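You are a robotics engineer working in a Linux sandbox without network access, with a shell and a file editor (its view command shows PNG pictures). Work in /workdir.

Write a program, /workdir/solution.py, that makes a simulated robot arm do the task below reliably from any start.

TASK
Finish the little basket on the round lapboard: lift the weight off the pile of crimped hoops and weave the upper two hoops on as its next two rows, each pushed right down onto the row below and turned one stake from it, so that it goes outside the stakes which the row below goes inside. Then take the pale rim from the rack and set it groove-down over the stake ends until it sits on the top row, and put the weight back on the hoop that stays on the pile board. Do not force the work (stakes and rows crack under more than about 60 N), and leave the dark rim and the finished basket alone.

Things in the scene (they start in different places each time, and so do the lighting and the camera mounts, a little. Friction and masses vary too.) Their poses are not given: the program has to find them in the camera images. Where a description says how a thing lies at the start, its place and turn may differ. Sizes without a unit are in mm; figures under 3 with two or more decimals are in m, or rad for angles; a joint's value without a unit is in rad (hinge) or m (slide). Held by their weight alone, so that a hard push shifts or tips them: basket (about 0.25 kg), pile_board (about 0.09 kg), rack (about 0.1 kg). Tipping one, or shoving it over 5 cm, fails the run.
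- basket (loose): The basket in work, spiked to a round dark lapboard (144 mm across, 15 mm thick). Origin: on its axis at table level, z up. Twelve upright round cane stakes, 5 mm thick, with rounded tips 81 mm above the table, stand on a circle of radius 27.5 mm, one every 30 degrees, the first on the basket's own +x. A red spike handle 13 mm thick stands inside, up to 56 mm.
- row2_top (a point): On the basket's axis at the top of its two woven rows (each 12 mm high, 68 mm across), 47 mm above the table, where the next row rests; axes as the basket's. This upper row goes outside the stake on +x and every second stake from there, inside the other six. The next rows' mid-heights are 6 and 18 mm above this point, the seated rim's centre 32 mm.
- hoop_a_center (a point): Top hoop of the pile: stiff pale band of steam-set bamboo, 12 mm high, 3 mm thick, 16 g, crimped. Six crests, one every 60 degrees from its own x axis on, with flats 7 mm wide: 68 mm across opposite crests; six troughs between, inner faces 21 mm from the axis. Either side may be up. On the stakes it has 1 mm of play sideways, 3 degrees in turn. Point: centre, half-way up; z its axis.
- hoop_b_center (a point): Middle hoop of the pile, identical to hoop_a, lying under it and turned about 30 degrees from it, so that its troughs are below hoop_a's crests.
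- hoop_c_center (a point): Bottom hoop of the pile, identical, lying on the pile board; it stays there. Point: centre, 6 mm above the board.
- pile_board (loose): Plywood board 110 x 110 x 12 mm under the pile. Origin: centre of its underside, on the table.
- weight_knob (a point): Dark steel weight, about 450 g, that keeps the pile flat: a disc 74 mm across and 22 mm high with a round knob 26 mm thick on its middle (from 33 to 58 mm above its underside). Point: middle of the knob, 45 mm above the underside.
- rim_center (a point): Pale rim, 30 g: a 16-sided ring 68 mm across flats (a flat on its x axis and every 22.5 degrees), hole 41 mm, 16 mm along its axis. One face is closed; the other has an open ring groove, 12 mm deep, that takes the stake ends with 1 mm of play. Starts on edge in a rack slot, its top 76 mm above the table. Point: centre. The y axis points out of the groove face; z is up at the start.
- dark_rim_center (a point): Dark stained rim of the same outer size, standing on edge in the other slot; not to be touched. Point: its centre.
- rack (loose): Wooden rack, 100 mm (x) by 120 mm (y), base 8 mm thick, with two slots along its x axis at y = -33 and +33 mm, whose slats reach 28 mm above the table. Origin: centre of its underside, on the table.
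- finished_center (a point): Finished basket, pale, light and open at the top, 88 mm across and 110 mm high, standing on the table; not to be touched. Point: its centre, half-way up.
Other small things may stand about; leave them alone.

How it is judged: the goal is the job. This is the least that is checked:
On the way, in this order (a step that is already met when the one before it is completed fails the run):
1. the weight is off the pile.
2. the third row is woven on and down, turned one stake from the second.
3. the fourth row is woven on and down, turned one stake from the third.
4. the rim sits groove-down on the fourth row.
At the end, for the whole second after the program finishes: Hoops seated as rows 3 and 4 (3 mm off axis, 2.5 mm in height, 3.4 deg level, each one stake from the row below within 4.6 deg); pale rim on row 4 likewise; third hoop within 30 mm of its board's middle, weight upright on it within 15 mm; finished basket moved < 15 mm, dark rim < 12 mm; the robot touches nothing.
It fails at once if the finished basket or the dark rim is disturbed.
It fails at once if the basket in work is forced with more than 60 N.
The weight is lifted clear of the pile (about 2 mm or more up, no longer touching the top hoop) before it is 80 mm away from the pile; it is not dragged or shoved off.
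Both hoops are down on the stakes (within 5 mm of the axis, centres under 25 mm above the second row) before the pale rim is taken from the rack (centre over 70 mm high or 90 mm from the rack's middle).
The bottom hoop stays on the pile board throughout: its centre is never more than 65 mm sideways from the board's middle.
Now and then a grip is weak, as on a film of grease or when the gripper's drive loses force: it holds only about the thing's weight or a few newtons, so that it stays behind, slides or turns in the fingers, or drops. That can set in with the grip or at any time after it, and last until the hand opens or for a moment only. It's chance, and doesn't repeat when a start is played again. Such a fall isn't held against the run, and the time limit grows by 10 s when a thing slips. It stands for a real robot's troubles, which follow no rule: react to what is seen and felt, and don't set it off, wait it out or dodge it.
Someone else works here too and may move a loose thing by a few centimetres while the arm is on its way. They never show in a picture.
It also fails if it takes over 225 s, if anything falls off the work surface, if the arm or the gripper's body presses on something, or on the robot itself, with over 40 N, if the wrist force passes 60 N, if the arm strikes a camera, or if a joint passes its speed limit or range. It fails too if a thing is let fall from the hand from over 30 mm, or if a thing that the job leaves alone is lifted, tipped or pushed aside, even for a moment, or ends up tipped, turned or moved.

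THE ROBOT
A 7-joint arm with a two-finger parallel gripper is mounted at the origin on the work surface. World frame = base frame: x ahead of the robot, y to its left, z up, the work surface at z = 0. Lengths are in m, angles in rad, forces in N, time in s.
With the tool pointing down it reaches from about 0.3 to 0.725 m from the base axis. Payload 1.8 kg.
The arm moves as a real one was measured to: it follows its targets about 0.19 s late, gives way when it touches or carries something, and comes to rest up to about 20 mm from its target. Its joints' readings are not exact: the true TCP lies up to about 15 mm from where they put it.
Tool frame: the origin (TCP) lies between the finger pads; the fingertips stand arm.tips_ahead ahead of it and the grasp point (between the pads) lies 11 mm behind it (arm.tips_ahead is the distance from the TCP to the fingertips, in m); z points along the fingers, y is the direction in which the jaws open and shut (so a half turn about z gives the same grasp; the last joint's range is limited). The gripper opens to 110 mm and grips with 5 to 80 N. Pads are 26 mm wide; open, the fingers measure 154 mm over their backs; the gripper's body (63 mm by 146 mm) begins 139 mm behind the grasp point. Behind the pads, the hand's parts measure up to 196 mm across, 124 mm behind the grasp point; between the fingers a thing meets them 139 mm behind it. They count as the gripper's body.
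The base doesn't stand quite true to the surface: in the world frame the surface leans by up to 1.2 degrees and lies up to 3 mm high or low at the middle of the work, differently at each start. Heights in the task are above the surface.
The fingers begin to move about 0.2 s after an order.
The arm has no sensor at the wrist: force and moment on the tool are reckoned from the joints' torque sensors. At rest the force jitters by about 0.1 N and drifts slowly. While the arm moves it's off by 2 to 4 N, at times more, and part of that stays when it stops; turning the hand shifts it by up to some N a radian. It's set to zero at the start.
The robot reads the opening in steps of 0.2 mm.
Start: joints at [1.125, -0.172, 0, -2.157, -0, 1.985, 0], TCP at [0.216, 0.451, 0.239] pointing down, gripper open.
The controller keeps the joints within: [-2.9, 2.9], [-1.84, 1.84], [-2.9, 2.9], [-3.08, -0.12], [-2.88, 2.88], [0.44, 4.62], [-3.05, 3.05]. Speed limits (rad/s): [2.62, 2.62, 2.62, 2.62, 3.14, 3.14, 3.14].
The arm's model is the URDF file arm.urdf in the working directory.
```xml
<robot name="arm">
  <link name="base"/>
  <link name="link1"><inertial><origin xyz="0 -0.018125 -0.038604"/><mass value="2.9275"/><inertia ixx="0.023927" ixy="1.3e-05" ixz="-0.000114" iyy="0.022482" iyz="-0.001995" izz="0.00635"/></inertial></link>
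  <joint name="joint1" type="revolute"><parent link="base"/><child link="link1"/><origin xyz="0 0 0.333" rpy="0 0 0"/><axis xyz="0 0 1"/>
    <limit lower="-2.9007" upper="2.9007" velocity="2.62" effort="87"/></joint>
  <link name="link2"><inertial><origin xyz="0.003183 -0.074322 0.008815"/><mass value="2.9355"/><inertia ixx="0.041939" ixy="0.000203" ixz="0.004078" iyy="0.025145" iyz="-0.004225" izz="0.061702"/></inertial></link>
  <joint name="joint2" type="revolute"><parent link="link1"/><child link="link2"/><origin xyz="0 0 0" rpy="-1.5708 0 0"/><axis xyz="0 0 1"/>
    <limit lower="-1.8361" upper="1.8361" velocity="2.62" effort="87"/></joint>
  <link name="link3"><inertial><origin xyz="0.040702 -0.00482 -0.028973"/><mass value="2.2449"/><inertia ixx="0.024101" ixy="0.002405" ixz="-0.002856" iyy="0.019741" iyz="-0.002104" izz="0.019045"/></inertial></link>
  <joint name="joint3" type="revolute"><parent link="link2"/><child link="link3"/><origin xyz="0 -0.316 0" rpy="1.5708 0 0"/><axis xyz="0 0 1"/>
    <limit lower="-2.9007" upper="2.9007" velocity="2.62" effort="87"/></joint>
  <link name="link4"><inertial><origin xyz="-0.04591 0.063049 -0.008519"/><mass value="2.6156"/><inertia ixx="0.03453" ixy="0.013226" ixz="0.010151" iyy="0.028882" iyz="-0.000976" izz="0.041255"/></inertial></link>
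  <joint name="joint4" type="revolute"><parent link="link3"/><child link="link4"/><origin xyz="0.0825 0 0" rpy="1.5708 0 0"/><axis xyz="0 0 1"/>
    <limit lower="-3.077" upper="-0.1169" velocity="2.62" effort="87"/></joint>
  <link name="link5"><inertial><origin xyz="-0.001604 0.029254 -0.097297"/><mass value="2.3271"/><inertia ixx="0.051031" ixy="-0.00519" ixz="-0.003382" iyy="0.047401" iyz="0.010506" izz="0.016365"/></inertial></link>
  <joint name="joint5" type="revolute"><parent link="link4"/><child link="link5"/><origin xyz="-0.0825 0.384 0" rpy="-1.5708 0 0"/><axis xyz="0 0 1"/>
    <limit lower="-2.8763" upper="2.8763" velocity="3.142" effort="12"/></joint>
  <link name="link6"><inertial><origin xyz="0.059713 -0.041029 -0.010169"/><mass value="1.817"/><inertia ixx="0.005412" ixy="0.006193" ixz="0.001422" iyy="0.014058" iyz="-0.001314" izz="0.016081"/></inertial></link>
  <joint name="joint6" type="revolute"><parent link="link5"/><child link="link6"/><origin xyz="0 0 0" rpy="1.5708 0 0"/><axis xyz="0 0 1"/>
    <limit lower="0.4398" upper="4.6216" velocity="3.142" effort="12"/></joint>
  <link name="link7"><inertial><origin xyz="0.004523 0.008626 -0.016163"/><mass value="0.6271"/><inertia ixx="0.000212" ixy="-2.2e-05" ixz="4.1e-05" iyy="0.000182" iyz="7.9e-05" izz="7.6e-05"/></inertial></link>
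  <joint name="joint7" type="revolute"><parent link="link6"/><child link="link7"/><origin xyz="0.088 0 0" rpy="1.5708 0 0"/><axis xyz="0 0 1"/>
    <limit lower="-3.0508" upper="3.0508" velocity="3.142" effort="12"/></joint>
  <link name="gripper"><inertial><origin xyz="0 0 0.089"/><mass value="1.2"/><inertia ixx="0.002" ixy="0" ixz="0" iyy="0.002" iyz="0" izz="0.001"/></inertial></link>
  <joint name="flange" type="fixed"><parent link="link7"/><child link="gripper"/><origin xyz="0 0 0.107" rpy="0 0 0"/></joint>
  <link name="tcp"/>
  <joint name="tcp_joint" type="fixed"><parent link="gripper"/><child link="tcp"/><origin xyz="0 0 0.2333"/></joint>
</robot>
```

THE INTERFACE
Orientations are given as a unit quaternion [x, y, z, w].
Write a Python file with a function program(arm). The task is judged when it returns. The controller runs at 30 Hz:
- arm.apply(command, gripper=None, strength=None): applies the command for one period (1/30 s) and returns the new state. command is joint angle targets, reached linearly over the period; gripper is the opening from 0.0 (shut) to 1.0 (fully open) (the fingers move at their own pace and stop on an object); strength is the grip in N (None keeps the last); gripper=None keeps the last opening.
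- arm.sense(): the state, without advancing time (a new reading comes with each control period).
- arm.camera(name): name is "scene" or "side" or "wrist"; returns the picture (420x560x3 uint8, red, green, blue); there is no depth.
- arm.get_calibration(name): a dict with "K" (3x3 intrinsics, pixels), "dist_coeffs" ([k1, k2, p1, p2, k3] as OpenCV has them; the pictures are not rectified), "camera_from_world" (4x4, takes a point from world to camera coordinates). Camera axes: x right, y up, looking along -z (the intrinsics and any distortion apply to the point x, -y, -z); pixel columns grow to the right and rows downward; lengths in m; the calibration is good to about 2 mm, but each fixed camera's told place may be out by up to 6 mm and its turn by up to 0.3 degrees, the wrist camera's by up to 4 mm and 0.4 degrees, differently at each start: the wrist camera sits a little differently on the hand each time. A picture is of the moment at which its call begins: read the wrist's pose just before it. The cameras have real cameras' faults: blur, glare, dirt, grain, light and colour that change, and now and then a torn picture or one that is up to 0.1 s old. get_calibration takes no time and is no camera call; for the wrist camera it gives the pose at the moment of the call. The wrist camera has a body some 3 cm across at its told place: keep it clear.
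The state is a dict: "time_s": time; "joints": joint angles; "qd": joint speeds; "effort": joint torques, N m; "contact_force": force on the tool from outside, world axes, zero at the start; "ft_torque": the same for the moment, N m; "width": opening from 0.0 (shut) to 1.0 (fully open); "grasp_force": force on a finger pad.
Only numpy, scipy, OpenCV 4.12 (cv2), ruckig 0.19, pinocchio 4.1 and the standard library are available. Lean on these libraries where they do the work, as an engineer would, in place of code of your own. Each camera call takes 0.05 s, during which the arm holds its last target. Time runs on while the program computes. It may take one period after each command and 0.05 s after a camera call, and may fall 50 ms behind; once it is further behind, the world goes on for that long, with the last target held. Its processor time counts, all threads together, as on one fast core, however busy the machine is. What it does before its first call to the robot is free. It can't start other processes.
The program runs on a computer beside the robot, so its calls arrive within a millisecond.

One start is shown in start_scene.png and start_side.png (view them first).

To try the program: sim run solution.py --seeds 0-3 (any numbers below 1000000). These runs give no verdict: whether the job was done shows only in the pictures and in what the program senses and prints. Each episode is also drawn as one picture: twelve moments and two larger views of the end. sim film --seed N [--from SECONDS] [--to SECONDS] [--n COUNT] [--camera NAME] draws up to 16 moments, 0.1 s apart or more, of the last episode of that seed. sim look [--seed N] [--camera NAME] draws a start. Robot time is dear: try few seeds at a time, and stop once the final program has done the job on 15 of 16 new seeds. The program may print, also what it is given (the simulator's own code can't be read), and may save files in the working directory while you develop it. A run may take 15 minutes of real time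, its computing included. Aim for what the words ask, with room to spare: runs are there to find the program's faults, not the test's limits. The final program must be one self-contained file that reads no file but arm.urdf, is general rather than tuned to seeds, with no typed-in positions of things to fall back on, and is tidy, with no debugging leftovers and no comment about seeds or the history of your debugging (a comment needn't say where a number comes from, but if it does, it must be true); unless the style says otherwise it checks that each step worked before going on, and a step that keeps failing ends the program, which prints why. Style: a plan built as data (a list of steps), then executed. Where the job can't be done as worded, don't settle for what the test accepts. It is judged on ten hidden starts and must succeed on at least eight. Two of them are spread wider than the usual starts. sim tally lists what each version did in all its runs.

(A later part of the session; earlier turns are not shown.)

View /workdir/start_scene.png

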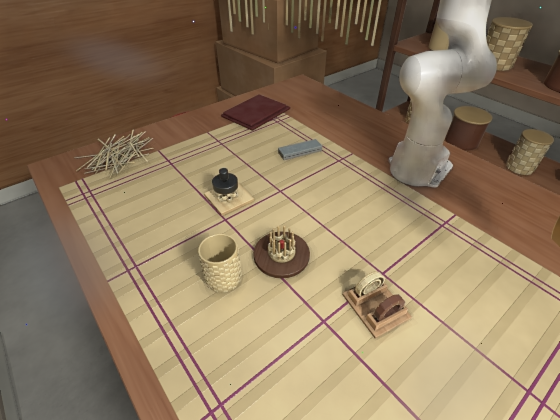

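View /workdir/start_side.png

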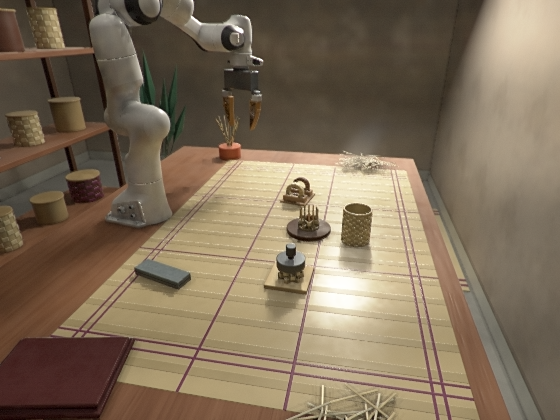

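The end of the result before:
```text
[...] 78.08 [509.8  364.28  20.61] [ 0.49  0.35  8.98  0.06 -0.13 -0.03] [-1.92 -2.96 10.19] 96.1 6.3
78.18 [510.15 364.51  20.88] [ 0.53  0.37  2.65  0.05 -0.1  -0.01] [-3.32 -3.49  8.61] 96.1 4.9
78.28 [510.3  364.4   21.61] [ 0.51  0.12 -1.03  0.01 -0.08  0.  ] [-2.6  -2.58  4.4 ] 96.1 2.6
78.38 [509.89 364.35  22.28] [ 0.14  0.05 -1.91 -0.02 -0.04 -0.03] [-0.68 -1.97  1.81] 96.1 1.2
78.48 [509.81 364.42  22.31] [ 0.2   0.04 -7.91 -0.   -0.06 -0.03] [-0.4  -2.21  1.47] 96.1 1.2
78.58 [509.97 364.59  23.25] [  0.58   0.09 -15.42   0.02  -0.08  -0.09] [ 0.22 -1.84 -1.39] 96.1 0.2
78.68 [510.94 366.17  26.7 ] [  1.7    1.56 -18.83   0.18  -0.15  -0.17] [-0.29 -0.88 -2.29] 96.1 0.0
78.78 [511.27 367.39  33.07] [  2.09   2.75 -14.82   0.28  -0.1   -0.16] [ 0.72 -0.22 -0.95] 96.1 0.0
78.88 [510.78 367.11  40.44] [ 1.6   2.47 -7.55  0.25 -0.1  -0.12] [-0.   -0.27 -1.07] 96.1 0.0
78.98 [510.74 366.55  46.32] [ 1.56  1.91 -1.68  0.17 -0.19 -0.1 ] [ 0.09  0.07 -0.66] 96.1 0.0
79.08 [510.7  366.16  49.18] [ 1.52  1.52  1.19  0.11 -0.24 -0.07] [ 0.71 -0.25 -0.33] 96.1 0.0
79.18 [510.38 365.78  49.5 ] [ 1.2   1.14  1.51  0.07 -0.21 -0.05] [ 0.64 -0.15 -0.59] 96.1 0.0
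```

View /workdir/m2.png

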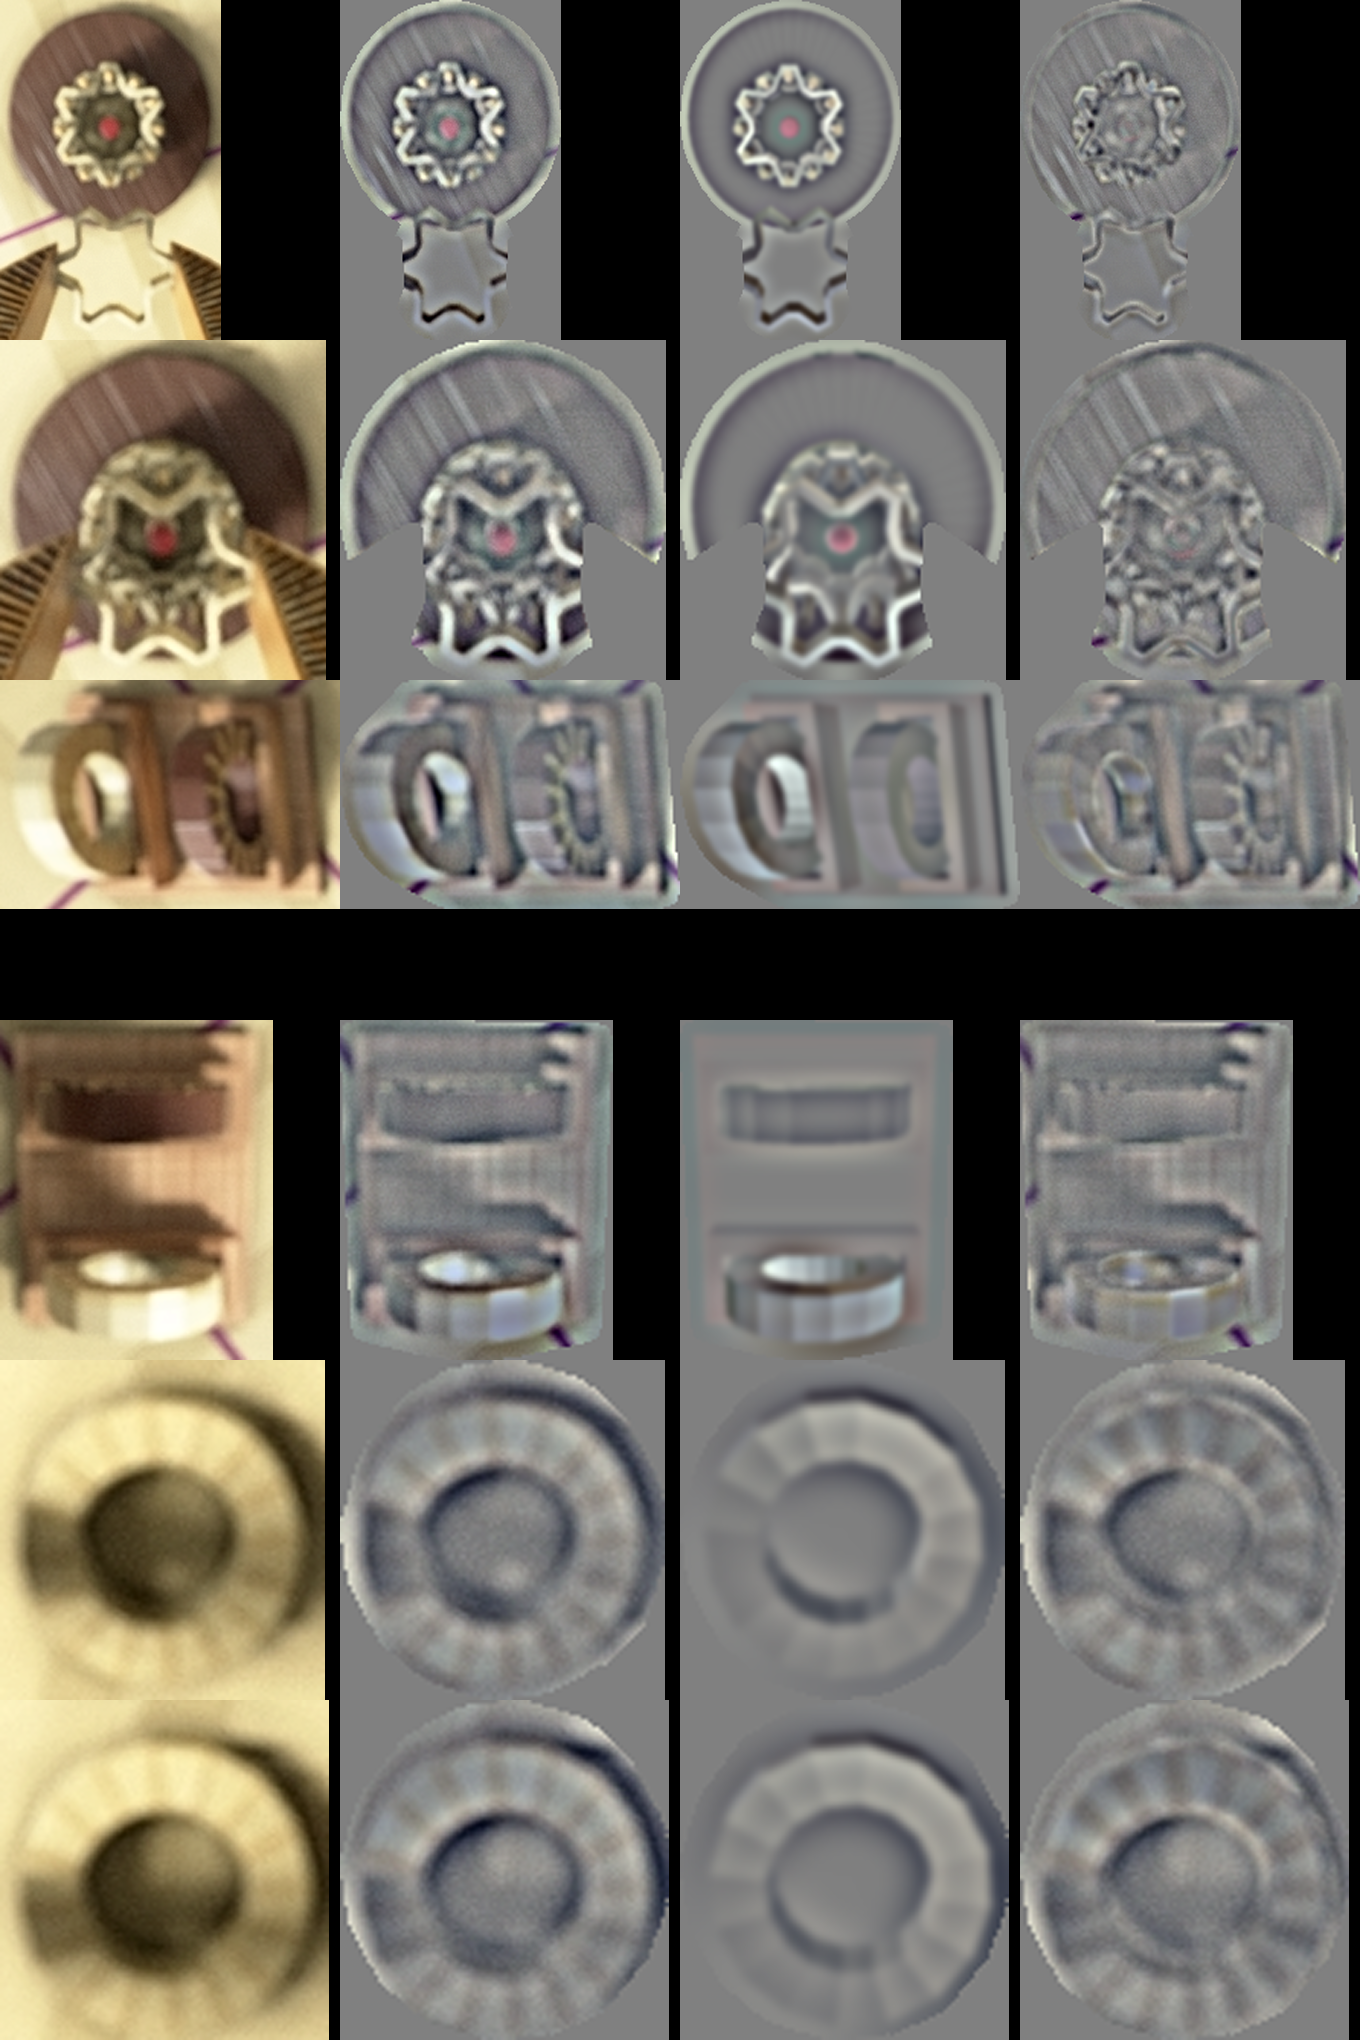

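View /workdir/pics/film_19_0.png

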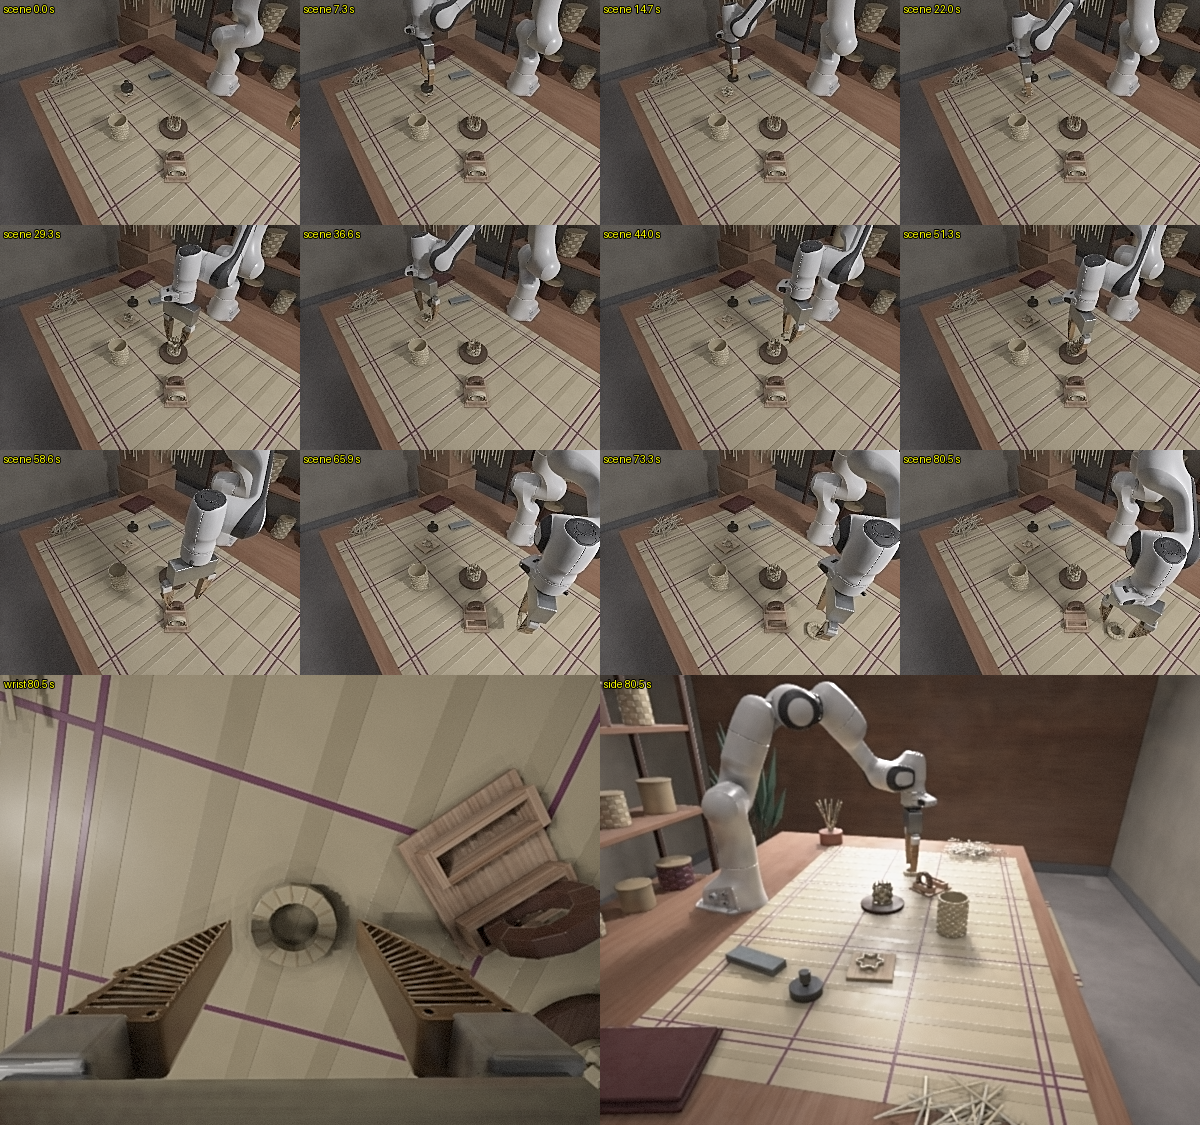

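```bash
cd /workdir; python - <<'E'
p='/workdir/src/60_job.py';s=open(p).read()
s=s.replace('above, opening, width, strength):','above, opening, width, strength, on_table=False):')
s=s.replace('''        if robot.push(tool_for(T)[:3, 3] - robot.aim[:3, 3], 4, 0.05):
''','''        if on_table:
            if robot.push(tool_for(T)[:3, 3] - robot.aim[:3, 3] - 0.025 * self.normal, 3, 0.025):
                rise = (robot.tool[:3, 3] - tool_for(T)[:3, 3]) @ self.normal + 2 * MM
                print('   table', round(rise * 1e3, 1))  #DEV
                T = shifted(T, rise * self.normal)
            robot.relax(2 * MM)
        elif robot.push(tool_for(T)[:3, 3] - robot.aim[:3, 3], 4, 0.04):
''')
s=s.replace('if not -6 * MM <','if not -9 * MM <')
s=s.replace('''sigma=doubt(8, 6, 0, 0), least=0.1),
                   lambda T: self.down(T[:3, 3] + 0.003 * self.normal), 0.032, 0.096, 0.068, 25)''','''sigma=doubt(8, 0, 0, 0), least=0.1),
                   lambda T: self.down(T[:3, 3] + 0.002 * self.normal), 0.032, 0.096, 0.068, 25, True)''')
s=s.replace('doubt(2, 1.5, 1.5, 2 * spin)','doubt(3, 2, 1.5, 2 * spin)')
open(p,'w').write(s)
E
time sim run dev/run.py --seeds 0-5
```

```text
seed 0: ran (105.77 s, 6.35 s of it while the program computed)
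  peaks (forces smoothed over 0.04 s; joint_speed as a share of its limit): {'wrist_N': 9.7, 'joint_speed': 0.53}
  printed:
       mount [ 1.26 -1.13  4.97]
       locate 3 ('basket_shape', (2,)) 0.67 [451.19  58.11  89.     0.     0.     6.  ] [451.44  57.86  84.79  -1.5    0.21   8.39] 0.29
      4.0 s  done: find the things
       locate 4 ('weight_shape', ()) 0.73 [ 487.83 -299.93   93.     -1.5     0.21   -0.  ] [ 488.01 -300.71   89.39   -1.5     0.21   -0.  ] 0.22
       locate 5 ('weight_shape', ()) 0.72 [ 487.1  -300.45   89.39   -1.5     0.21   -0.  ] [ 487.29 -300.44   88.08   -1.5     0.21   -0.  ] 0.23
       grasp weight 22.4 10.4 [ -0.97   0.96  -3.52   0.14  -0.08 -15.82]
     16.5 s  done: lift the weight off the pile
       locate 6 ('hoop_shape', (3,)) 0.41 [ 491.73 -297.03   37.1    -1.51    0.06    6.  ] [ 492.16 -297.77   43.18   -1.51    0.04    6.41] 0.45
       locate 7 ('hoop_shape', (3,)) 0.41 [ 493.01 -298.14   43.18   -1.51    0.04    6.41] [ 492.39 -298.33   44.18   -1.51    0.05    6.36] 0.48
       grasp hoop 64.7 22.0 [ -0.2   -0.09  -1.07   0.01   0.17 -29.99]
       locate 8 ('basket_shape', (2, False)) 0.66 [451.32  58.69  84.79  -1.5    0.21   8.39] [451.42  58.88  85.84  -0.9    0.38   8.83] 0.27
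       both 8 [451.39  58.96  85.7   -0.91   0.47   8.87] [ -1.    -0.7    1.13   3.09  -1.08 -30.38] rel [-69.98   0.19  19.52   2.63   0.99  29.9 ] 0.25
       both 9 [450.67  58.62  84.43  -1.4    0.38   8.85] [ -0.96  -0.64   0.84   2.64  -1.17 -30.26] rel [ 1.25  0.11 13.62  0.01  0.12 29.92] 0.25
       start [-0.03  0.16 10.28  0.04 -0.   29.98]
       end [  1.49  -0.14 -28.65  -0.33   0.09  30.09] -0.028 31.7
       locate 10 ('basket_shape', (3, False)) 0.67 [452.99  56.87  84.43  -1.4    0.38   8.85] [452.8   56.77  85.16  -1.6    0.39   8.43] 0.26
     34.0 s  done: weave the third row
       locate 11 ('hoop_shape', (2,)) 0.41 [ 492.81 -299.26   32.18   -1.51    0.05   36.36] [ 492.26 -299.03   31.92   -1.51    0.05   36.35] 0.35
       grasp hoop 64.7 39.6 [  0.2   -0.26  -0.66  -0.11   0.24 -30.12]
       locate 12 ('basket_shape', (3, False)) 0.68 [454.05  59.92  85.16  -1.6    0.39   8.43] [454.29  59.93  85.99  -0.78   0.36   8.66] 0.27
       both 12 [454.25  60.    85.76  -0.81   0.41   8.65] [ -0.06  -0.55  -0.3    1.93   0.17 -29.75] rel [-60.93  31.8   22.29   1.03  -0.87  -0.56] 0.27
       both 13 [453.26  59.51  84.89  -1.17   0.53   8.86] [  0.11  -0.73  -0.6    1.98   0.24 -30.09] rel [ 1.52  0.3  13.48  0.28 -0.25  0.13] 0.28
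       both 14 [453.02  59.76  84.57  -1.34   0.66   8.87] [  0.1   -0.77  -0.68   1.79   0.07 -30.15] rel [ 0.26 -0.27 12.05  0.14  0.05  0.12] 0.28
       start [-0.08 -0.18 10.26 -0.    0.02  0.01]
       end [  1.97   0.65 -15.3   -0.49   0.1   -0.07] -0.016 50.5
       locate 15 ('basket_shape', (4, False)) 0.69 [454.9   59.02  84.57  -1.34   0.66   8.87] [455.1   58.91  84.25  -1.54   0.98   8.56] 0.22
     52.8 s  done: weave the fourth row
       locate 16 ('rack_shape', ()) 0.35 [598.95 226.94  49.    -1.44   0.47 -40.01] [599.63 225.8   53.3   -1.45   0.41 -37.82] 0.64
       locate 17 ('rack_shape', ()) 0.19 [596.71 227.17  53.3   -1.45   0.41 -37.82] [596.83 227.48  53.51  -1.45   0.41 -37.8 ] 0.45
       groove 17 1.0 [517 515 512 506 498 491 486 485 485 485 485 484 484 486 490 497 504 511 517 522]
       locate 18 ('rack_shape', ()) 0.31 [601.6  226.71  53.3   -1.45   0.41 -37.82] [601.83 225.82  51.5   -1.46   0.41 -37.58] 0.57
       grasp rim 65.2 63.1 [ -0.73  -0.76   0.05  57.3    0.03 -89.97]
       lay [512.   368.     7.67] -54.29330859939708
       laid [513.48 367.83  36.73  29.98 -40.31 -56.4 ] [ 1.08  0.88 -0.03 -1.47 -0.92  1.67  2.45]
     73.7 s  done: lay the pale rim groove-down
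       locate 19 ('rim_shape', ()) 0.37 [513.6  367.18  20.07  -1.5    0.21  -0.  ] [511.47 366.69  20.07  -1.5    0.21  -0.  ] 0.51
       table 2.4
       grasp rim 65.6 78.3 [ 0.07 -0.57  0.85 -0.07  0.06 17.91]
       locate 20 ('basket_shape', (4, False)) 0.66 [455.15  59.76  84.25  -1.54   0.98   8.56] [455.74  60.09  87.19  -0.44   0.87   8.49] 0.26
       both 20 [455.86  60.13  87.48  -0.25   0.89   8.47] [-1.34 -0.44  4.75  1.01  2.06 17.94] rel [-69.76  14.35  16.61  -0.56  -1.9  -29.91] 0.28
       both 21 [455.15  59.36  86.17  -0.51   0.97   8.66] [-1.43 -0.24  4.66  0.51  1.92 17.96] rel [  0.92   0.42  15.59  -0.21   0.12 -30.19] 0.34
       start [ -0.33  -0.02  11.94   0.04   0.02 -30.04]
       end [  1.19  -0.31  -1.29  -0.17   0.02 -29.99] -0.002 87.3
       locate 22 ('basket_shape', (4, True)) 0.71 [457.15  58.18  86.17  -0.86   0.68  32.66] [456.8   58.14  85.91  -1.55   1.06  35.42] 0.16
     89.5 s  done: set the rim on the stakes
       locate 23 ('weight_shape', ()) 0.51 [ 368.43 -416.04   39.27   -1.72    0.33   -0.06] [ 370.11 -416.98   41.11   -1.72    0.33   -0.06] 0.37
       grasp weight 22.4 95.7 [ -0.28  -0.42  -5.23  -0.26   0.04 -24.24]
       locate 24 ('hoop_shape', (1,)) 0.51 [ 492.85 -298.05   19.93   -1.51    0.05   66.35] [ 492.67 -298.17   17.74   -1.51   -0.02   68.82] 0.35
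       locate 26 ('weight_shape', ()) 0.65 [ 492.68 -299.67   66.4    -2.03    0.4     8.5 ] [ 493.31 -300.03   65.67   -2.03    0.4     8.5 ] 0.31
       final [ 0.64 -1.85 47.93]
    104.3 s  done: put the weight back
    saved r72519
seed 1: ran (85.74 s, 4.21 s of it while the program computed)
  peaks (forces smoothed over 0.04 s; joint_speed as a share of its limit): {'wrist_N': 8.95, 'joint_speed': 0.5}
  printed:
       mount [1.15 2.8  3.54]
       locate 3 ('basket_shape', (2,)) 0.65 [577.05 -27.13  89.     0.     0.   -18.  ] [577.14 -27.5   84.36   0.6    0.98 -20.37] 0.21
      4.4 s  done: find the things
       locate 4 ('weight_shape', ()) 0.72 [ 501.41 -366.62   93.      0.6     0.98   -0.  ] [ 500.1  -367.47   91.06    0.6     0.98   -0.  ] 0.27
       locate 5 ('weight_shape', ()) 0.67 [ 500.1  -367.47   91.06    0.6     0.98   -0.  ] [ 500.12 -367.07   90.81    0.6     0.98   -0.  ] 0.26
       grasp weight 22.4 10.7 [ -0.68   0.19  -4.82   0.08   0.04 -18.19]
     16.7 s  done: lift the weight off the pile
       locate 6 ('hoop_shape', (3,)) 0.3 [ 502.62 -366.46   39.82    0.5     1.04    6.  ] [ 501.04 -366.95   43.66    0.45    1.06    8.66] 0.43
       locate 7 ('hoop_shape', (3,)) 0.32 [ 502.78 -367.64   43.66    0.45    1.06    8.66] [ 501.15 -367.51   44.36    0.45    1.06    8.57] 0.41
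       grasp hoop 62.5 22.6 [ -0.03  -0.    -0.65  -0.19  -0.02 -29.99]
       locate 8 ('basket_shape', (2, False)) 0.63 [577.73 -25.9   84.36   0.6    0.98 -20.37] [578.14 -25.26  84.13   0.93   1.37 -19.98] 0.25
       both 8 [578.17 -25.26  84.32   0.97   1.33 -19.94] [  0.36  -0.33  -0.69   1.09   1.27 -29.56] rel [-68.23  -2.34  23.36   1.16  -1.74  29.16] 0.26
       both 9 [578.06 -26.19  84.47   1.01   1.22 -20.2 ] [ -0.26  -0.23  -0.44   1.18   0.84 -29.85] rel [-0.85  0.99 11.98  0.    0.5  30.5 ] 0.24
       start [ 0.1  -0.3   9.91  0.    0.04 30.01]
       end [  0.88   0.89 -31.3   -0.28  -0.15  30.15] -0.028 32.7
       locate 10 ('basket_shape', (3, False)) 0.64 [580.56 -28.2   84.47   1.01   1.22 -20.2 ] [580.09 -28.2   84.14   0.5    1.31 -20.35] 0.23
     35.0 s  done: weave the third row
       locate 11 ('hoop_shape', (2,)) 0.27 [ 503.19 -369.32   32.36    0.45    1.06   38.57] [ 501.46 -369.39   32.73    0.5     1.04   36.18] 0.44
       grasp hoop 62.5 40.5 [ -0.03   0.02  -0.86  -0.13  -0.06 -30.07]
       locate 12 ('basket_shape', (3, False)) 0.62 [579.16 -27.49  84.14   0.5    1.31 -20.35] [580.01 -27.09  85.49   1.62   1.49 -20.28] 0.27
       both 12 [580.05 -27.18  85.89   1.82   1.41 -20.35] [  0.32  -0.29  -1.85   0.25   0.4  -30.37] rel [-59.32 -35.    21.15  -0.52  -0.75  60.29] 0.21
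       both 13 [580.24 -27.84  84.75   1.69   1.29 -20.32] [  0.01  -0.25  -1.92   0.59   0.05 -30.5 ] rel [-0.5   0.43 13.21  0.19  0.61 60.09] 0.14
       start [-0.07 -0.27 10.01  0.02  0.05 59.95]
       end [ -0.31   0.2  -18.91  -0.01  -0.06  60.01] -0.016 49.7
       locate 14 ('basket_shape', (4, False)) 0.65 [581.4  -28.69  84.75   1.69   1.29 -20.32] [580.29 -29.47  84.16   0.94   1.11 -20.55] 0.23
     52.0 s  done: weave the fourth row
       locate 15 ('rack_shape', ()) 0.31 [ 470.92  271.12   49.      0.6     0.98 -165.  ] [ 469.28  271.4    45.75    0.61    0.98 -165.23] 0.5
       locate 16 ('rack_shape', ()) 0.52 [ 464.49  264.66   45.75    0.61    0.98 -165.23] [ 462.99  265.81   42.22    0.61    0.97 -165.55] 0.38
       groove 16 -1.0 [434 437 440 442 443 443 443 443 442 442 441 441 442 443 447 450 451 453 455 458]
       locate 17 ('rack_shape', ()) 0.45 [ 467.71  273.22   45.75    0.61    0.98 -165.23] [ 468.3   272.67   44.65    0.61    0.98 -165.31] 0.52
       grasp rim 64.3 62.5 [  0.34  -0.1    0.17  57.3    0.01 -89.99]
       lay [384.   128.     2.81] 78.43494882292207
       laid [387.12 130.91  22.66  10.16  48.67  78.  ] [ 0.63  0.44 -0.94 -2.63  1.48  1.72 -2.92]
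     75.8 s  done: lay the pale rim groove-down
       locate 18 ('rim_shape', ()) 0.29 [367.29 126.08   6.87   0.6    0.98  -0.  ] [367.54 126.64   6.87   0.6    0.98  -0.  ] 0.81
       locate 19 ('rim_shape', ()) 0.28 [397.2  128.61   6.87   0.6    0.98  -0.  ] [393.14 127.78   6.87   0.6    0.98  -0.  ] 0.5
       locate 20 ('rim_shape', ()) 0.31 [367.61 126.84   6.87   0.6    0.98  -0.  ] [367.75 126.94   6.87   0.6    0.98  -0.  ] 0.78
       locate 21 ('rim_shape', ()) 0.29 [396.72 127.86   6.87   0.6    0.98  -0.  ] [393.05 127.8    6.87   0.6    0.98  -0.  ] 0.48
    Traceback (most recent call last):
      File "<string>", line 25, in program
      File "all", line 1238, in program
      File "all", line 1196, in rim_on
      File "all", line 960, in grasp
    program.StepFailed: the rim does not stay in one place
    
    saved r49568
seed 2: ran (106.38 s, 5.98 s of it while the program computed)
  peaks (forces smoothed over 0.04 s; joint_speed as a share of its limit): {'wrist_N': 10.8, 'joint_speed': 0.46}; upsets: ['basket was moved 19 mm at 2.7 s']
  printed:
       mount [ 2.28 -0.51  1.17]
       locate 3 ('basket_shape', (2,)) 0.65 [497.22  58.87  89.     0.     0.   -24.  ] [498.52  55.96  83.99  -1.43   0.61 -24.43] 0.23
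      4.0 s  done: find the things
       locate 4 ('weight_shape', ()) 0.75 [ 532.74 -276.1    93.     -1.43    0.61    0.01] [ 532.45 -278.51   90.79   -1.43    0.61    0.01] 0.19
       locate 5 ('weight_shape', ()) 0.76 [ 530.57 -278.04   90.79   -1.43    0.61    0.01] [ 530.97 -277.94   88.07   -1.43    0.61    0.01] 0.18
       grasp weight 22.4 10.6 [ -0.02   0.11  -5.71  -0.01   0.01 -13.81]
     16.7 s  done: lift the weight off the pile
       locate 6 ('hoop_shape', (3,)) 0.37 [ 534.8  -277.79   37.09   -1.48    0.46    6.01] [ 535.01 -278.12   41.99   -1.48    0.47    5.75] 0.53
       locate 7 ('hoop_shape', (3,)) 0.42 [ 535.87 -278.51   41.99   -1.48    0.47    5.75] [ 535.08 -278.7    42.32   -1.48    0.48    5.33] 0.59
       grasp hoop 64.7 22.4 [ -0.25  -0.1   -0.68  -0.02   0.18 -29.98]
       locate 8 ('basket_shape', (2, False)) 0.68 [498.5   57.86  83.99  -1.43   0.61 -24.43] [498.89  58.33  85.22  -1.11   0.81 -24.57] 0.23
       both 8 [498.91  58.36  86.23  -1.05   0.84 -24.58] [ -1.33  -0.1    1.19   2.88   0.01 -30.18] rel [-68.78  -2.81  19.31   2.72  -0.19  30.34] 0.3
       both 9 [498.19  58.46  85.15  -1.47   1.13 -24.29] [ -1.14  -0.16   0.89   2.83  -0.07 -30.22] rel [ 1.29  0.02 13.55  0.44 -0.01 29.7 ] 0.27
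       start [-0.11 -0.28 10.12  0.07  0.01 29.94]
       end [  1.85   1.17 -29.99  -0.56  -0.15  29.92] -0.028 32.8
       locate 10 ('basket_shape', (3, False)) 0.71 [500.97  57.18  85.15  -1.47   1.13 -24.29] [501.36  56.28  85.43  -1.7    1.11 -24.73] 0.22
     35.1 s  done: weave the third row
       locate 11 ('hoop_shape', (2,)) 0.38 [ 536.32 -278.72   30.33   -1.48    0.48   35.33] [ 535.63 -279.15   30.97   -1.49    0.44   36.69] 0.44
       grasp hoop 64.7 40.5 [  0.26  -0.17  -0.9   -0.14   0.24 -30.04]
       locate 12 ('basket_shape', (3, False)) 0.67 [501.28  57.13  85.43  -1.7    1.11 -24.73] [501.48  56.73  86.18  -1.03   1.2  -24.73] 0.24
       both 12 [501.43  56.77  86.73  -0.98   1.36 -24.7 ] [ -0.05  -0.22  -0.32   2.93   0.72 -30.46] rel [-59.86 -34.82  20.76   2.49   0.63  60.4 ] 0.27
       both 13 [501.29  56.98  85.53  -1.24   1.39 -24.7 ] [ -0.09  -0.19  -0.11   2.45   0.78 -30.5 ] rel [ 0.52  0.03 13.15 -0.16 -0.24 60.04] 0.24
       start [-0.19 -0.22  9.85  0.03 -0.   60.02]
       end [  1.59   0.82 -18.85  -0.44  -0.12  60.03] -0.016 50.0
       locate 14 ('basket_shape', (4, False)) 0.7 [503.47  55.06  85.53  -1.24   1.39 -24.7 ] [503.44  54.71  85.54  -1.57   1.33 -24.8 ] 0.25
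     52.2 s  done: weave the fourth row
       locate 15 ('rack_shape', ()) 0.35 [449.12 290.11  49.    -1.43   0.61 -30.  ] [449.21 289.94  50.35  -1.38   0.71 -33.98] 0.57
       locate 16 ('rack_shape', ()) 0.24 [448.41 290.65  50.35  -1.38   0.71 -33.98] [446.9  289.56  53.44  -1.38   0.71 -34.06] 0.48
       groove 16 1.0 [486 482 478 472 465 460 459 459 459 459 459 459 459 460 464 469 474 481 488 493]
       locate 17 ('rack_shape', ()) 0.35 [451.14 290.99  50.35  -1.38   0.71 -33.98] [450.19 290.78  53.45  -1.38   0.72 -34.39] 0.64
       grasp rim 64.1 62.7 [  0.17  -0.26   0.19  57.3    0.16 -89.84]
       lay [336.  416.    9.8] -68.92754359279226
       laid [336.69 414.29  34.66  18.64 -46.71 -70.97] [ 1.19  1.03  0.12 -1.17 -0.69  1.27  2.65]
     73.7 s  done: lay the pale rim groove-down
       locate 18 ('rim_shape', ()) 0.4 [341.5  415.21  18.71  -1.43   0.61   0.01] [339.71 414.15  18.71  -1.43   0.61   0.01] 0.34
       table 0.5
       grasp rim 64.4 78.9 [-0.8   0.17  1.47  0.08  0.04 25.38]
       locate 19 ('basket_shape', (4, False)) 0.66 [503.7   55.87  85.54  -1.57   1.33 -24.8 ] [503.92  55.62  86.12  -0.8    1.43 -25.03] 0.24
       both 19 [503.94  55.6   86.68  -0.66   1.54 -25.02] [-2.31 -0.13  4.05  0.34  1.42 25.37] rel [-40.13 -58.25  20.74   0.61  -1.09  30.15] 0.28
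       both 20 [503.72  55.59  87.19  -0.99   1.47 -25.27] [-2.68 -0.19  4.35 -0.79  1.41 25.43] rel [ 0.13  0.12 13.52 -0.38 -0.72 30.27] 0.26
       start [ 0.19  0.15 11.82 -0.03 -0.05 30.03]
       end [-0.09  0.13 -4.56  0.02 -0.06 29.92] -0.002 88.1
       locate 21 ('basket_shape', (4, True)) 0.66 [505.66  54.27  87.19  -0.31   1.75 -49.27] [505.18  53.77  86.37  -1.18   1.16 -50.38] 0.15
     90.4 s  done: set the rim on the stakes
       locate 22 ('weight_shape', ()) 0.55 [ 432.92 -417.34   38.59   -1.77    0.74   -0.03] [ 434.08 -417.96   41.03   -1.77    0.74   -0.03] 0.31
       grasp weight 19.8 96.4 [  0.13   0.13  -5.8   -0.4    0.01 -21.89]
       locate 23 ('hoop_shape', (1,)) 0.4 [ 535.94 -279.24   18.97   -1.49    0.44   66.69] [ 535.79 -279.02   14.28   -1.5     0.42   67.75] 0.51
       locate 25 ('weight_shape', ()) 0.72 [ 535.35 -281.2    67.08   -2.1     0.83    8.06] [ 535.91 -281.5    66.3    -2.1     0.83    8.06] 0.23
< truncated lines 156-163 >
...  10.96  82.34  -2.7    1.39 -30.63] 0.29
      4.4 s  done: find the things
       locate 4 ('weight_shape', ()) 0.71 [ 534.8  -222.22   93.     -2.7     1.39    0.04] [ 534.44 -223.63   90.09   -2.7     1.39    0.04] 0.26
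       locate 5 ('weight_shape', ()) 0.7 [ 533.51 -223.44   90.09   -2.7     1.39    0.04] [ 533.85 -223.31   88.95   -2.7     1.39    0.04] 0.26
       grasp weight 22.4 10.3 [  0.07  -0.02  -5.83  -0.02   0.03 -11.35]
     16.4 s  done: lift the weight off the pile
       locate 6 ('hoop_shape', (3,)) 0.39 [ 537.65 -222.11   38.03   -2.83    1.1     6.04] [ 537.49 -222.76   43.1    -2.88    0.97    8.63] 0.44
       locate 7 ('hoop_shape', (3,)) 0.4 [ 539.2  -223.44   43.1    -2.88    0.97    8.63] [ 537.33 -223.21   43.07   -2.87    0.98    8.44] 0.52
       grasp hoop 64.7 22.1 [  0.27  -0.09  -0.97  -0.04   0.46 -29.93]
       locate 8 ('basket_shape', (2, False)) 0.67 [441.92  12.05  82.34  -2.7    1.39 -30.63] [442.57  12.12  80.12  -1.87   1.16 -30.13] 0.28
       both 8 [442.57  12.16  79.99  -1.76   1.16 -30.11] [ -0.09  -0.46  -0.25   2.86   1.25 -29.85] rel [-34.43 -59.69  23.91   1.32   1.83  89.35] 0.26
       both 9 [443.    12.36  79.46  -1.8    1.16 -30.06] [ -0.07  -0.23  -0.06   2.57   0.91 -30.23] rel [ 0.27 -0.43 12.47 -0.41 -0.08 90.31] 0.27
       start [-0.04 -0.17  9.8  -0.06 -0.   90.02]
       end [  0.7    1.02 -27.93  -0.17  -0.1   90.22] -0.028 31.5
       locate 10 ('basket_shape', (3, False)) 0.71 [444.02  10.54  79.46  -1.8    1.16 -30.06] [443.51  10.17  79.13  -2.29   0.85 -30.42] 0.25
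     33.8 s  done: weave the third row
       locate 11 ('hoop_shape', (2,)) 0.38 [ 538.06 -224.34   31.09   -2.87    0.98   38.45] [ 537.67 -223.93   31.33   -2.85    1.04   37.12] 0.38
       grasp hoop 64.7 39.0 [  0.01  -0.13  -0.64  -0.23   0.4  -29.97]
       locate 12 ('basket_shape', (3, False)) 0.66 [443.52  12.71  79.13  -2.29   0.85 -30.42] [443.87  13.14  80.61  -1.64   0.99 -30.24] 0.28
       both 12 [443.98  13.19  80.88  -1.45   1.05 -30.21] [  0.    -0.38  -0.35   2.1    1.21 -29.37] rel [-59.07 -37.16  20.53   1.93  -0.07  59.21] 0.25
       both 13 [444.    12.72  79.48  -1.57   0.88 -30.38] [  0.01  -0.31  -0.37   1.7    1.19 -29.5 ] rel [ 0.13  0.45 13.54 -0.37 -0.01 60.29] 0.24
       start [-0.29  0.16  9.93  0.02  0.02 60.05]
       end [  1.79   0.69 -15.69  -0.43  -0.15  60.16] -0.016 48.4
       locate 14 ('basket_shape', (4, False)) 0.69 [446.02  10.64  79.48  -1.57   0.88 -30.38] [445.96  10.56  79.69  -2.18   0.76 -30.33] 0.3
     50.7 s  done: weave the fourth row
       locate 15 ('rack_shape', ()) 0.49 [509.72 361.01  49.    -2.7    1.39 165.02] [509.04 361.53  45.5   -2.74   1.3  166.73] 0.55
       locate 16 ('rack_shape', ()) 0.44 [506.06 362.77  45.5   -2.74   1.3  166.73] [505.54 360.05  47.54  -2.75   1.29 167.08] 0.41
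       groove 16 -1.0 [468 462 455 447 440 436 435 435 435 435 435 436 439 444 451 458 466 474 482 488]
       locate 17 ('rack_shape', ()) 0.43 [509.79 364.67  45.5   -2.74   1.3  166.73] [510.01 362.71  46.28  -2.75   1.27 167.37] 0.48
       grasp rim 65.2 61.6 [ -0.07  -0.5    0.1   57.3   -0.04 -90.04]
       lay [432.   208.     1.78] -34.290046219188675
       laid [434.95 207.33  23.18  42.58 -28.59 -35.43] [ 0.7   0.42  0.34 -2.45 -1.45  1.88  2.85]
     73.5 s  done: lay the pale rim groove-down
       locate 18 ('rim_shape', ()) 0.29 [441.03 205.73   7.07  -2.7    1.39   0.04] [437.08 206.15   7.07  -2.7    1.39   0.04] 0.52
       table 5.0
       grasp rim 65.6 77.8 [-0.56  0.04  0.8   0.08 -0.04 12.84]
       locate 19 ('basket_shape', (4, False)) 0.66 [446.37  12.4   79.69  -2.18   0.76 -30.33] [446.39  12.27  80.82  -1.39   0.86 -30.57] 0.3
       both 19 [446.43  12.31  81.07  -1.22   0.93 -30.61] [-0.82  0.06  3.63  0.34  1.76 12.89] rel [-50.54 -48.93  19.7    0.8   -1.71  30.21] 0.29
       both 20 [446.14  11.82  80.66  -1.57   0.75 -30.99] [-0.95 -0.25  3.67 -0.75  1.99 12.95] rel [-0.05  1.04 14.35 -0.44 -0.58 30.39] 0.34
       start [-0.15  0.1  11.9  -0.05 -0.11 30.06]
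       end [ 0.63  0.83 -2.21 -0.13 -0.14 30.09] -0.002 86.3
       locate 21 ('basket_shape', (4, True)) 0.69 [447.36  10.99  80.66  -0.98   1.43 -60.99] [447.24  10.4   80.35  -1.77   0.87 -60.35] 0.18
     88.5 s  done: set the rim on the stakes
       locate 22 ('weight_shape', ()) 0.55 [ 481.45 -385.72   40.2    -3.07    1.47    0.03] [ 482.42 -385.67   41.32   -3.07    1.47    0.03] 0.33
       grasp weight 22.4 94.4 [  0.39  -0.22  -5.77  -0.47   0.15 -19.34]
       locate 23 ('hoop_shape', (1,)) 0.45 [ 538.46 -223.13   19.34   -2.85    1.04   67.09] [ 538.35 -223.04   17.77   -2.89    0.92   69.48] 0.37
       locate 25 ('weight_shape', ()) 0.59 [ 538.06 -223.78   66.67   -3.59    1.47    8.01] [ 539.11 -224.28   66.83   -3.59    1.47    8.01] 0.45
       final [ 0.76 -1.24 49.06]
    102.9 s  done: put the weight back
    saved r30306
seed 4: ran (68.12 s, 5.05 s of it while the program computed)
  peaks (forces smoothed over 0.04 s; joint_speed as a share of its limit): {'wrist_N': 12.77, 'joint_speed': 0.44}
  printed:
       mount [-1.33 -0.08  0.36]
       locate 3 ('basket_shape', (2,)) 0.65 [624.04 -35.05  89.     0.     0.   -30.  ] [624.52 -34.21  86.01  -0.61   1.46 -28.54] 0.33
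      4.6 s  done: find the things
       locate 4 ('weight_shape', ()) 0.67 [ 430.13 -287.04   93.     -0.61    1.46   -0.  ] [ 431.96 -286.69   93.78   -0.61    1.46   -0.  ] 0.18
       locate 5 ('weight_shape', ()) 0.72 [ 431.04 -286.4    93.78   -0.61    1.46   -0.  ] [ 432.02 -286.99   94.58   -0.61    1.46   -0.  ] 0.16
       grasp weight 22.4 10.7 [ -0.03   0.14  -5.63  -0.04   0.01 -16.78]
     16.9 s  done: lift the weight off the pile
       locate 6 ('hoop_shape', (3,)) 0.38 [ 433.99 -285.84   43.6    -0.46    1.52   -6.  ] [ 434.   -286.54   47.5    -0.41    1.53   -7.73] 0.56
       locate 7 ('hoop_shape', (3,)) 0.44 [ 434.73 -287.12   47.5    -0.41    1.53   -7.73] [ 434.63 -286.78   48.56   -0.41    1.53   -7.79] 0.49
       grasp hoop 64.7 22.7 [  0.41   0.02  -1.03   0.11  -0.15 -29.98]
       locate 8 ('basket_shape', (2, False)) 0.66 [625.74 -31.95  86.01  -0.61   1.46 -28.54] [626.77 -31.4   86.7    0.15   1.5  -28.39] 0.28
       both 8 [626.69 -31.4   86.35  -0.08   1.5  -28.38] [ -0.25  -0.36  -0.2    2.46   0.58 -29.85] rel [-70.15  -3.53  21.5    2.09  -0.94  29.71] 0.25
       both 9 [625.77 -32.23  85.25  -0.34   1.52 -28.33] [ -0.01  -0.48  -0.57   2.29   0.48 -29.66] rel [ 0.8   1.46 13.25  0.08  0.2  29.79] 0.26
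       both 10 [625.25 -31.76  84.58  -0.51   1.79 -28.21] [ -0.01  -0.53  -0.61   2.02   0.36 -29.73] rel [ 0.77 -0.27 12.83  0.04  0.11 29.88] 0.28
       start [-0.16 -0.2  10.22  0.    0.   29.99]
       end [  1.15   0.86 -28.88  -0.16  -0.12  30.07] -0.028 33.9
       locate 11 ('basket_shape', (3, False)) 0.67 [625.66 -33.17  84.58  -0.51   1.79 -28.21] [625.64 -33.2   84.29  -1.01   1.85 -28.52] 0.26
     36.2 s  done: weave the third row
       locate 12 ('hoop_shape', (2,)) 0.39 [ 434.58 -288.05   36.56   -0.41    1.53   22.2 ] [ 434.18 -287.6    36.71   -0.41    1.53   22.18] 0.44
       grasp hoop 62.5 41.8 [  0.25   0.19  -0.9    0.16  -0.09 -30.  ]
       locate 13 ('basket_shape', (3, False)) 0.62 [625.61 -32.35  84.29  -1.01   1.85 -28.52] [626.09 -32.34  86.04  -0.12   1.61 -28.33] 0.28
       both 13 [626.17 -32.3   86.61  -0.01   1.62 -28.34] [  0.23  -0.58  -0.6    1.95   1.1  -30.07] rel [-60.19 -34.59  19.18   1.28  -0.35  59.89] 0.24
       both 14 [625.59 -33.24  85.51  -0.21   1.52 -28.48] [  0.13  -0.46  -0.52   1.55   0.94 -30.13] rel [ 0.24  1.05 12.78 -0.29  0.12 60.21] 0.23
       start [-0.27 -0.17 10.04  0.03  0.04 60.02]
       end [  0.67   0.77 -16.66  -0.06  -0.16  59.88] -0.016 51.3
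       locate 15 ('basket_shape', (4, False)) 0.67 [626.64 -34.27  85.51  -0.21   1.52 -28.48] [626.46 -34.73  84.96  -0.68   1.75 -28.64] 0.3
     53.6 s  done: weave the fourth row
       locate 16 ('rack_shape', ()) 0.24 [ 417.    176.08   35.      0.61   -1.46 -165.01] [ 416.92  175.32   32.85    0.65   -1.45 -163.6 ] 0.87
       locate 17 ('rack_shape', ()) 0.14 [ 407.9   173.58   32.85    0.65   -1.45 -163.6 ] [ 409.08  169.66   33.99    0.67   -1.44 -162.94] 0.78
       groove 17 -1.0 [413 414 417 419 422 425 428 431 433 433 433 433 431 429 425 421 418 415 414 413]
       locate 18 ('rack_shape', ()) 0.17 [ 409.44  197.01   32.85    0.65   -1.45 -163.6 ] [ 408.91  198.81   27.26    0.68   -1.43 -162.5 ] 0.63
       locate 19 ('rack_shape', ()) 0.18 [ 430.83  148.79   27.26    0.87   -1.33 -154.5 ] [ 429.35  146.85   29.43    0.78   -1.38 -158.2 ] 0.84
       locate 20 ('rack_shape', ()) 0.22 [ 447.33  103.99   29.43    0.37   -1.54 -174.2 ] [ 448.74  103.86   29.88    0.43   -1.53 -172.09] 0.89
       locate 21 ('rack_shape', ()) 0.27 [ 425.71  142.96   29.88    0.64   -1.45 -164.09] [ 426.44  141.08   39.99    0.67   -1.44 -162.73] 0.65
    Traceback (most recent call last):
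      File "<string>", line 25, in program
      File "all", line 1238, in program
      File "all", line 1148, in rim_from_rack
      File "all", line 960, in grasp
    program.StepFailed: the rim does not stay in one place
    
    saved r78967
seed 5: ran (106.27 s, 5.89 s of it while the program computed)
  peaks (forces smoothed over 0.04 s; joint_speed as a share of its limit): {'wrist_N': 10.63, 'joint_speed': 0.53}
  printed:
       mount [-3.89 -0.99  0.92]
       locate 3 ('basket_shape', (2,)) 0.69 [607.97  -3.46  89.     0.     0.   -18.  ] [606.95  -3.68  86.03  -0.87   0.69 -15.85] 0.24
      4.4 s  done: find the things
       locate 4 ('weight_shape', ()) 0.66 [384.06 225.05  93.    -0.87   0.69   0.  ] [385.35 225.56  91.99  -0.87   0.69   0.  ] 0.24
       locate 5 ('weight_shape', ()) 0.67 [385.35 225.56  91.99  -0.87   0.69   0.  ] [384.99 225.49  91.49  -0.87   0.69   0.  ] 0.27
       grasp weight 22.4 10.7 [-0.48  0.27 -3.35  0.03 -0.03 15.15]
     16.4 s  done: lift the weight off the pile
       locate 6 ('hoop_shape', (3,)) 0.32 [384.37 227.33  40.5   -0.41   1.03 -30.  ] [384.36 227.17  44.35  -0.41   1.03 -29.83] 0.42
       locate 7 ('hoop_shape', (3,)) 0.35 [385.29 229.06  44.35  -0.41   1.03 -29.83] [384.93 228.31  46.92  -0.42   1.03 -29.67] 0.36
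       grasp hoop 64.7 22.4 [ 0.02  0.52 -0.68  0.44 -0.35 30.02]
       locate 8 ('basket_shape', (2, False)) 0.63 [606.88  -1.    86.03  -0.87   0.69 -15.85] [607.79  -0.62  86.06  -0.14   0.57 -15.87] 0.28
       both 8 [607.8   -0.71  86.4   -0.11   0.48 -15.86] [-0.83 -0.48 -0.1   1.51  1.56 30.04] rel [-69.97  -2.87  21.04   0.4   -1.85 -30.  ] 0.25
       both 9 [607.44  -1.45  85.74  -0.36   0.59 -15.83] [-0.81 -0.29 -0.05  1.18  1.41 30.  ] rel [  0.33   0.65  12.41  -0.06   0.11 -29.97] 0.29
       start [ -0.19  -0.04  10.25   0.01   0.01 -30.03]
       end [ -0.03   0.21 -30.36   0.06  -0.09 -30.04] -0.028 32.9
       locate 10 ('basket_shape', (3, False)) 0.69 [608.13  -2.73  85.74  -0.36   0.59 -15.83] [607.64  -3.05  86.63  -0.99   0.94 -15.64] 0.27
     35.2 s  done: weave the third row
       locate 11 ('hoop_shape', (2,)) 0.28 [387.11 228.22  34.92  -0.42   1.03   0.33] [384.78 227.07  33.83  -0.4    1.04  -0.55] 0.41
       grasp hoop 64.7 40.8 [-0.1   0.11 -0.73  0.56 -0.08 30.11]
       locate 12 ('basket_shape', (3, False)) 0.67 [607.43  -2.23  86.63  -0.99   0.94 -15.64] [607.75  -2.26  86.29  -0.17   0.89 -16.04] 0.25
       both 12 [607.82  -2.29  86.91   0.22   0.97 -16.02] [ 0.9  -0.12  0.57 -0.78  1.22 29.93] rel [-59.03 -35.11  19.86  -1.56  -2.11   0.53] 0.22
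       both 13 [607.81  -3.03  86.8    0.03   0.83 -15.87] [ 0.54 -0.17  0.99 -0.64  1.41 29.94] rel [-0.39  0.57 11.48  0.37  0.09 -0.17] 0.25
       start [-0.25 -0.   10.19  0.06  0.01 -0.02]
       end [  0.11   0.06 -18.07  -0.09  -0.08  -0.01] -0.016 50.6
       locate 14 ('basket_shape', (4, False)) 0.69 [608.05  -4.05  86.8    0.03   0.83 -15.87] [607.62  -5.01  86.09  -0.84   0.56 -16.24] 0.26
     52.8 s  done: weave the fourth row
       locate 15 ('rack_shape', ()) 0.38 [ 438.82 -258.32   35.     -0.87    0.69  150.  ] [ 437.63 -257.59   37.01   -0.87    0.69  150.04] 0.47
       locate 16 ('rack_shape', ()) 0.45 [ 441.56 -259.18   37.01   -0.87    0.69  150.04] [ 441.12 -257.78   40.59   -0.87    0.69  149.55] 0.57
       groove 16 1.0 [440 443 451 460 467 470 468 462 453 445 440 441 446 454 463 470 473 472 469 468]
       locate 17 ('rack_shape', ()) 0.43 [ 441.67 -254.9    37.01   -0.87    0.69  150.04] [ 440.27 -256.28   39.49   -0.87    0.69  149.71] 0.39
       grasp rim 64.3 62.8 [  0.26   0.15   0.33  57.3    0.01 -89.99]
       lay [ 384.   -416.     -1.16] 12.709389957361488
       laid [ 385.28 -416.     13.96   48.98   10.54   14.28] [-1.23  0.5  -0.06 -2.24  1.44  2.03 -2.71]
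     74.2 s  done: lay the pale rim groove-down
       locate 18 ('rim_shape', ()) 0.46 [ 383.29 -419.04   -1.97   -0.87    0.69    0.  ] [ 381.57 -418.87   -1.97   -0.87    0.69    0.  ] 0.39
       locate 19 ('rim_shape', ()) 0.47 [ 383.68 -418.77   -1.97   -0.87    0.69    0.  ] [ 381.76 -418.65   -1.97   -0.87    0.69    0.  ] 0.39
       table 9.1
       grasp rim 64.6 79.0 [ -0.43  -0.08   0.9    0.06  -0.02 -23.78]
       locate 20 ('basket_shape', (4, False)) 0.65 [608.07  -2.44  86.09  -0.84   0.56 -16.24] [608.63  -2.26  87.49   0.34   0.67 -16.33] 0.29
       both 20 [608.67  -2.29  87.83   0.51   0.7  -16.31] [  0.16  -0.13   3.57   1.04   0.67 -23.78] rel [-68.42 -10.66  19.43  -0.06  -1.05  30.08] 0.28
       both 21 [608.62  -2.38  87.72   0.28   1.   -16.16] [  0.02  -0.29   3.82   0.17   0.57 -23.76] rel [ 0.12  0.35 13.73 -0.57 -0.22 29.84] 0.3
       start [-0.17  0.02 11.95 -0.1  -0.05 29.95]
       end [-0.48 -0.2  -5.56 -0.01  0.   30.04] -0.002 88.1
       locate 22 ('basket_shape', (4, True)) 0.68 [609.26  -4.62  87.72  -0.15   1.02   7.84] [608.89  -4.72  86.76  -0.63   1.04   9.76] 0.18
     90.3 s  done: set the rim on the stakes
       locate 23 ('weight_shape', ()) 0.49 [289.13 368.6   46.49  -1.02   0.67   0.04] [289.93 368.51  48.21  -1.02   0.67   0.04] 0.33
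       grasp weight 19.8 96.5 [-0.03  0.24 -5.35 -0.18 -0.11 25.93]
       locate 24 ('hoop_shape', (1,)) 0.36 [386.16 229.34  21.83  -0.4    1.04  29.45] [385.33 228.67  20.    -0.39   1.04  29.06] 0.54
       locate 26 ('weight_shape', ()) 0.65 [386.2  229.12  69.57  -1.38   0.56 -10.6 ] [386.15 229.43  68.53  -1.38   0.56 -10.6 ] 0.27
       final [ 0.83  0.76 48.53]
    104.8 s  done: put the weight back
    saved r98606
seed 0 drawn, picture: /workdir/pics/film_25_0.png
seed 1 drawn, picture: /workdir/pics/film_25_1.png
seed 2 drawn, picture: /workdir/pics/film_25_2.png
seed 3 drawn, picture: /workdir/pics/film_25_3.png
seed 4 drawn, picture: /workdir/pics/film_25_4.png
seed 5 drawn, picture: /workdir/pics/film_25_5.png
6 run

real	7m21.723s
user	0m0.042s
sys	0m0.008s
```

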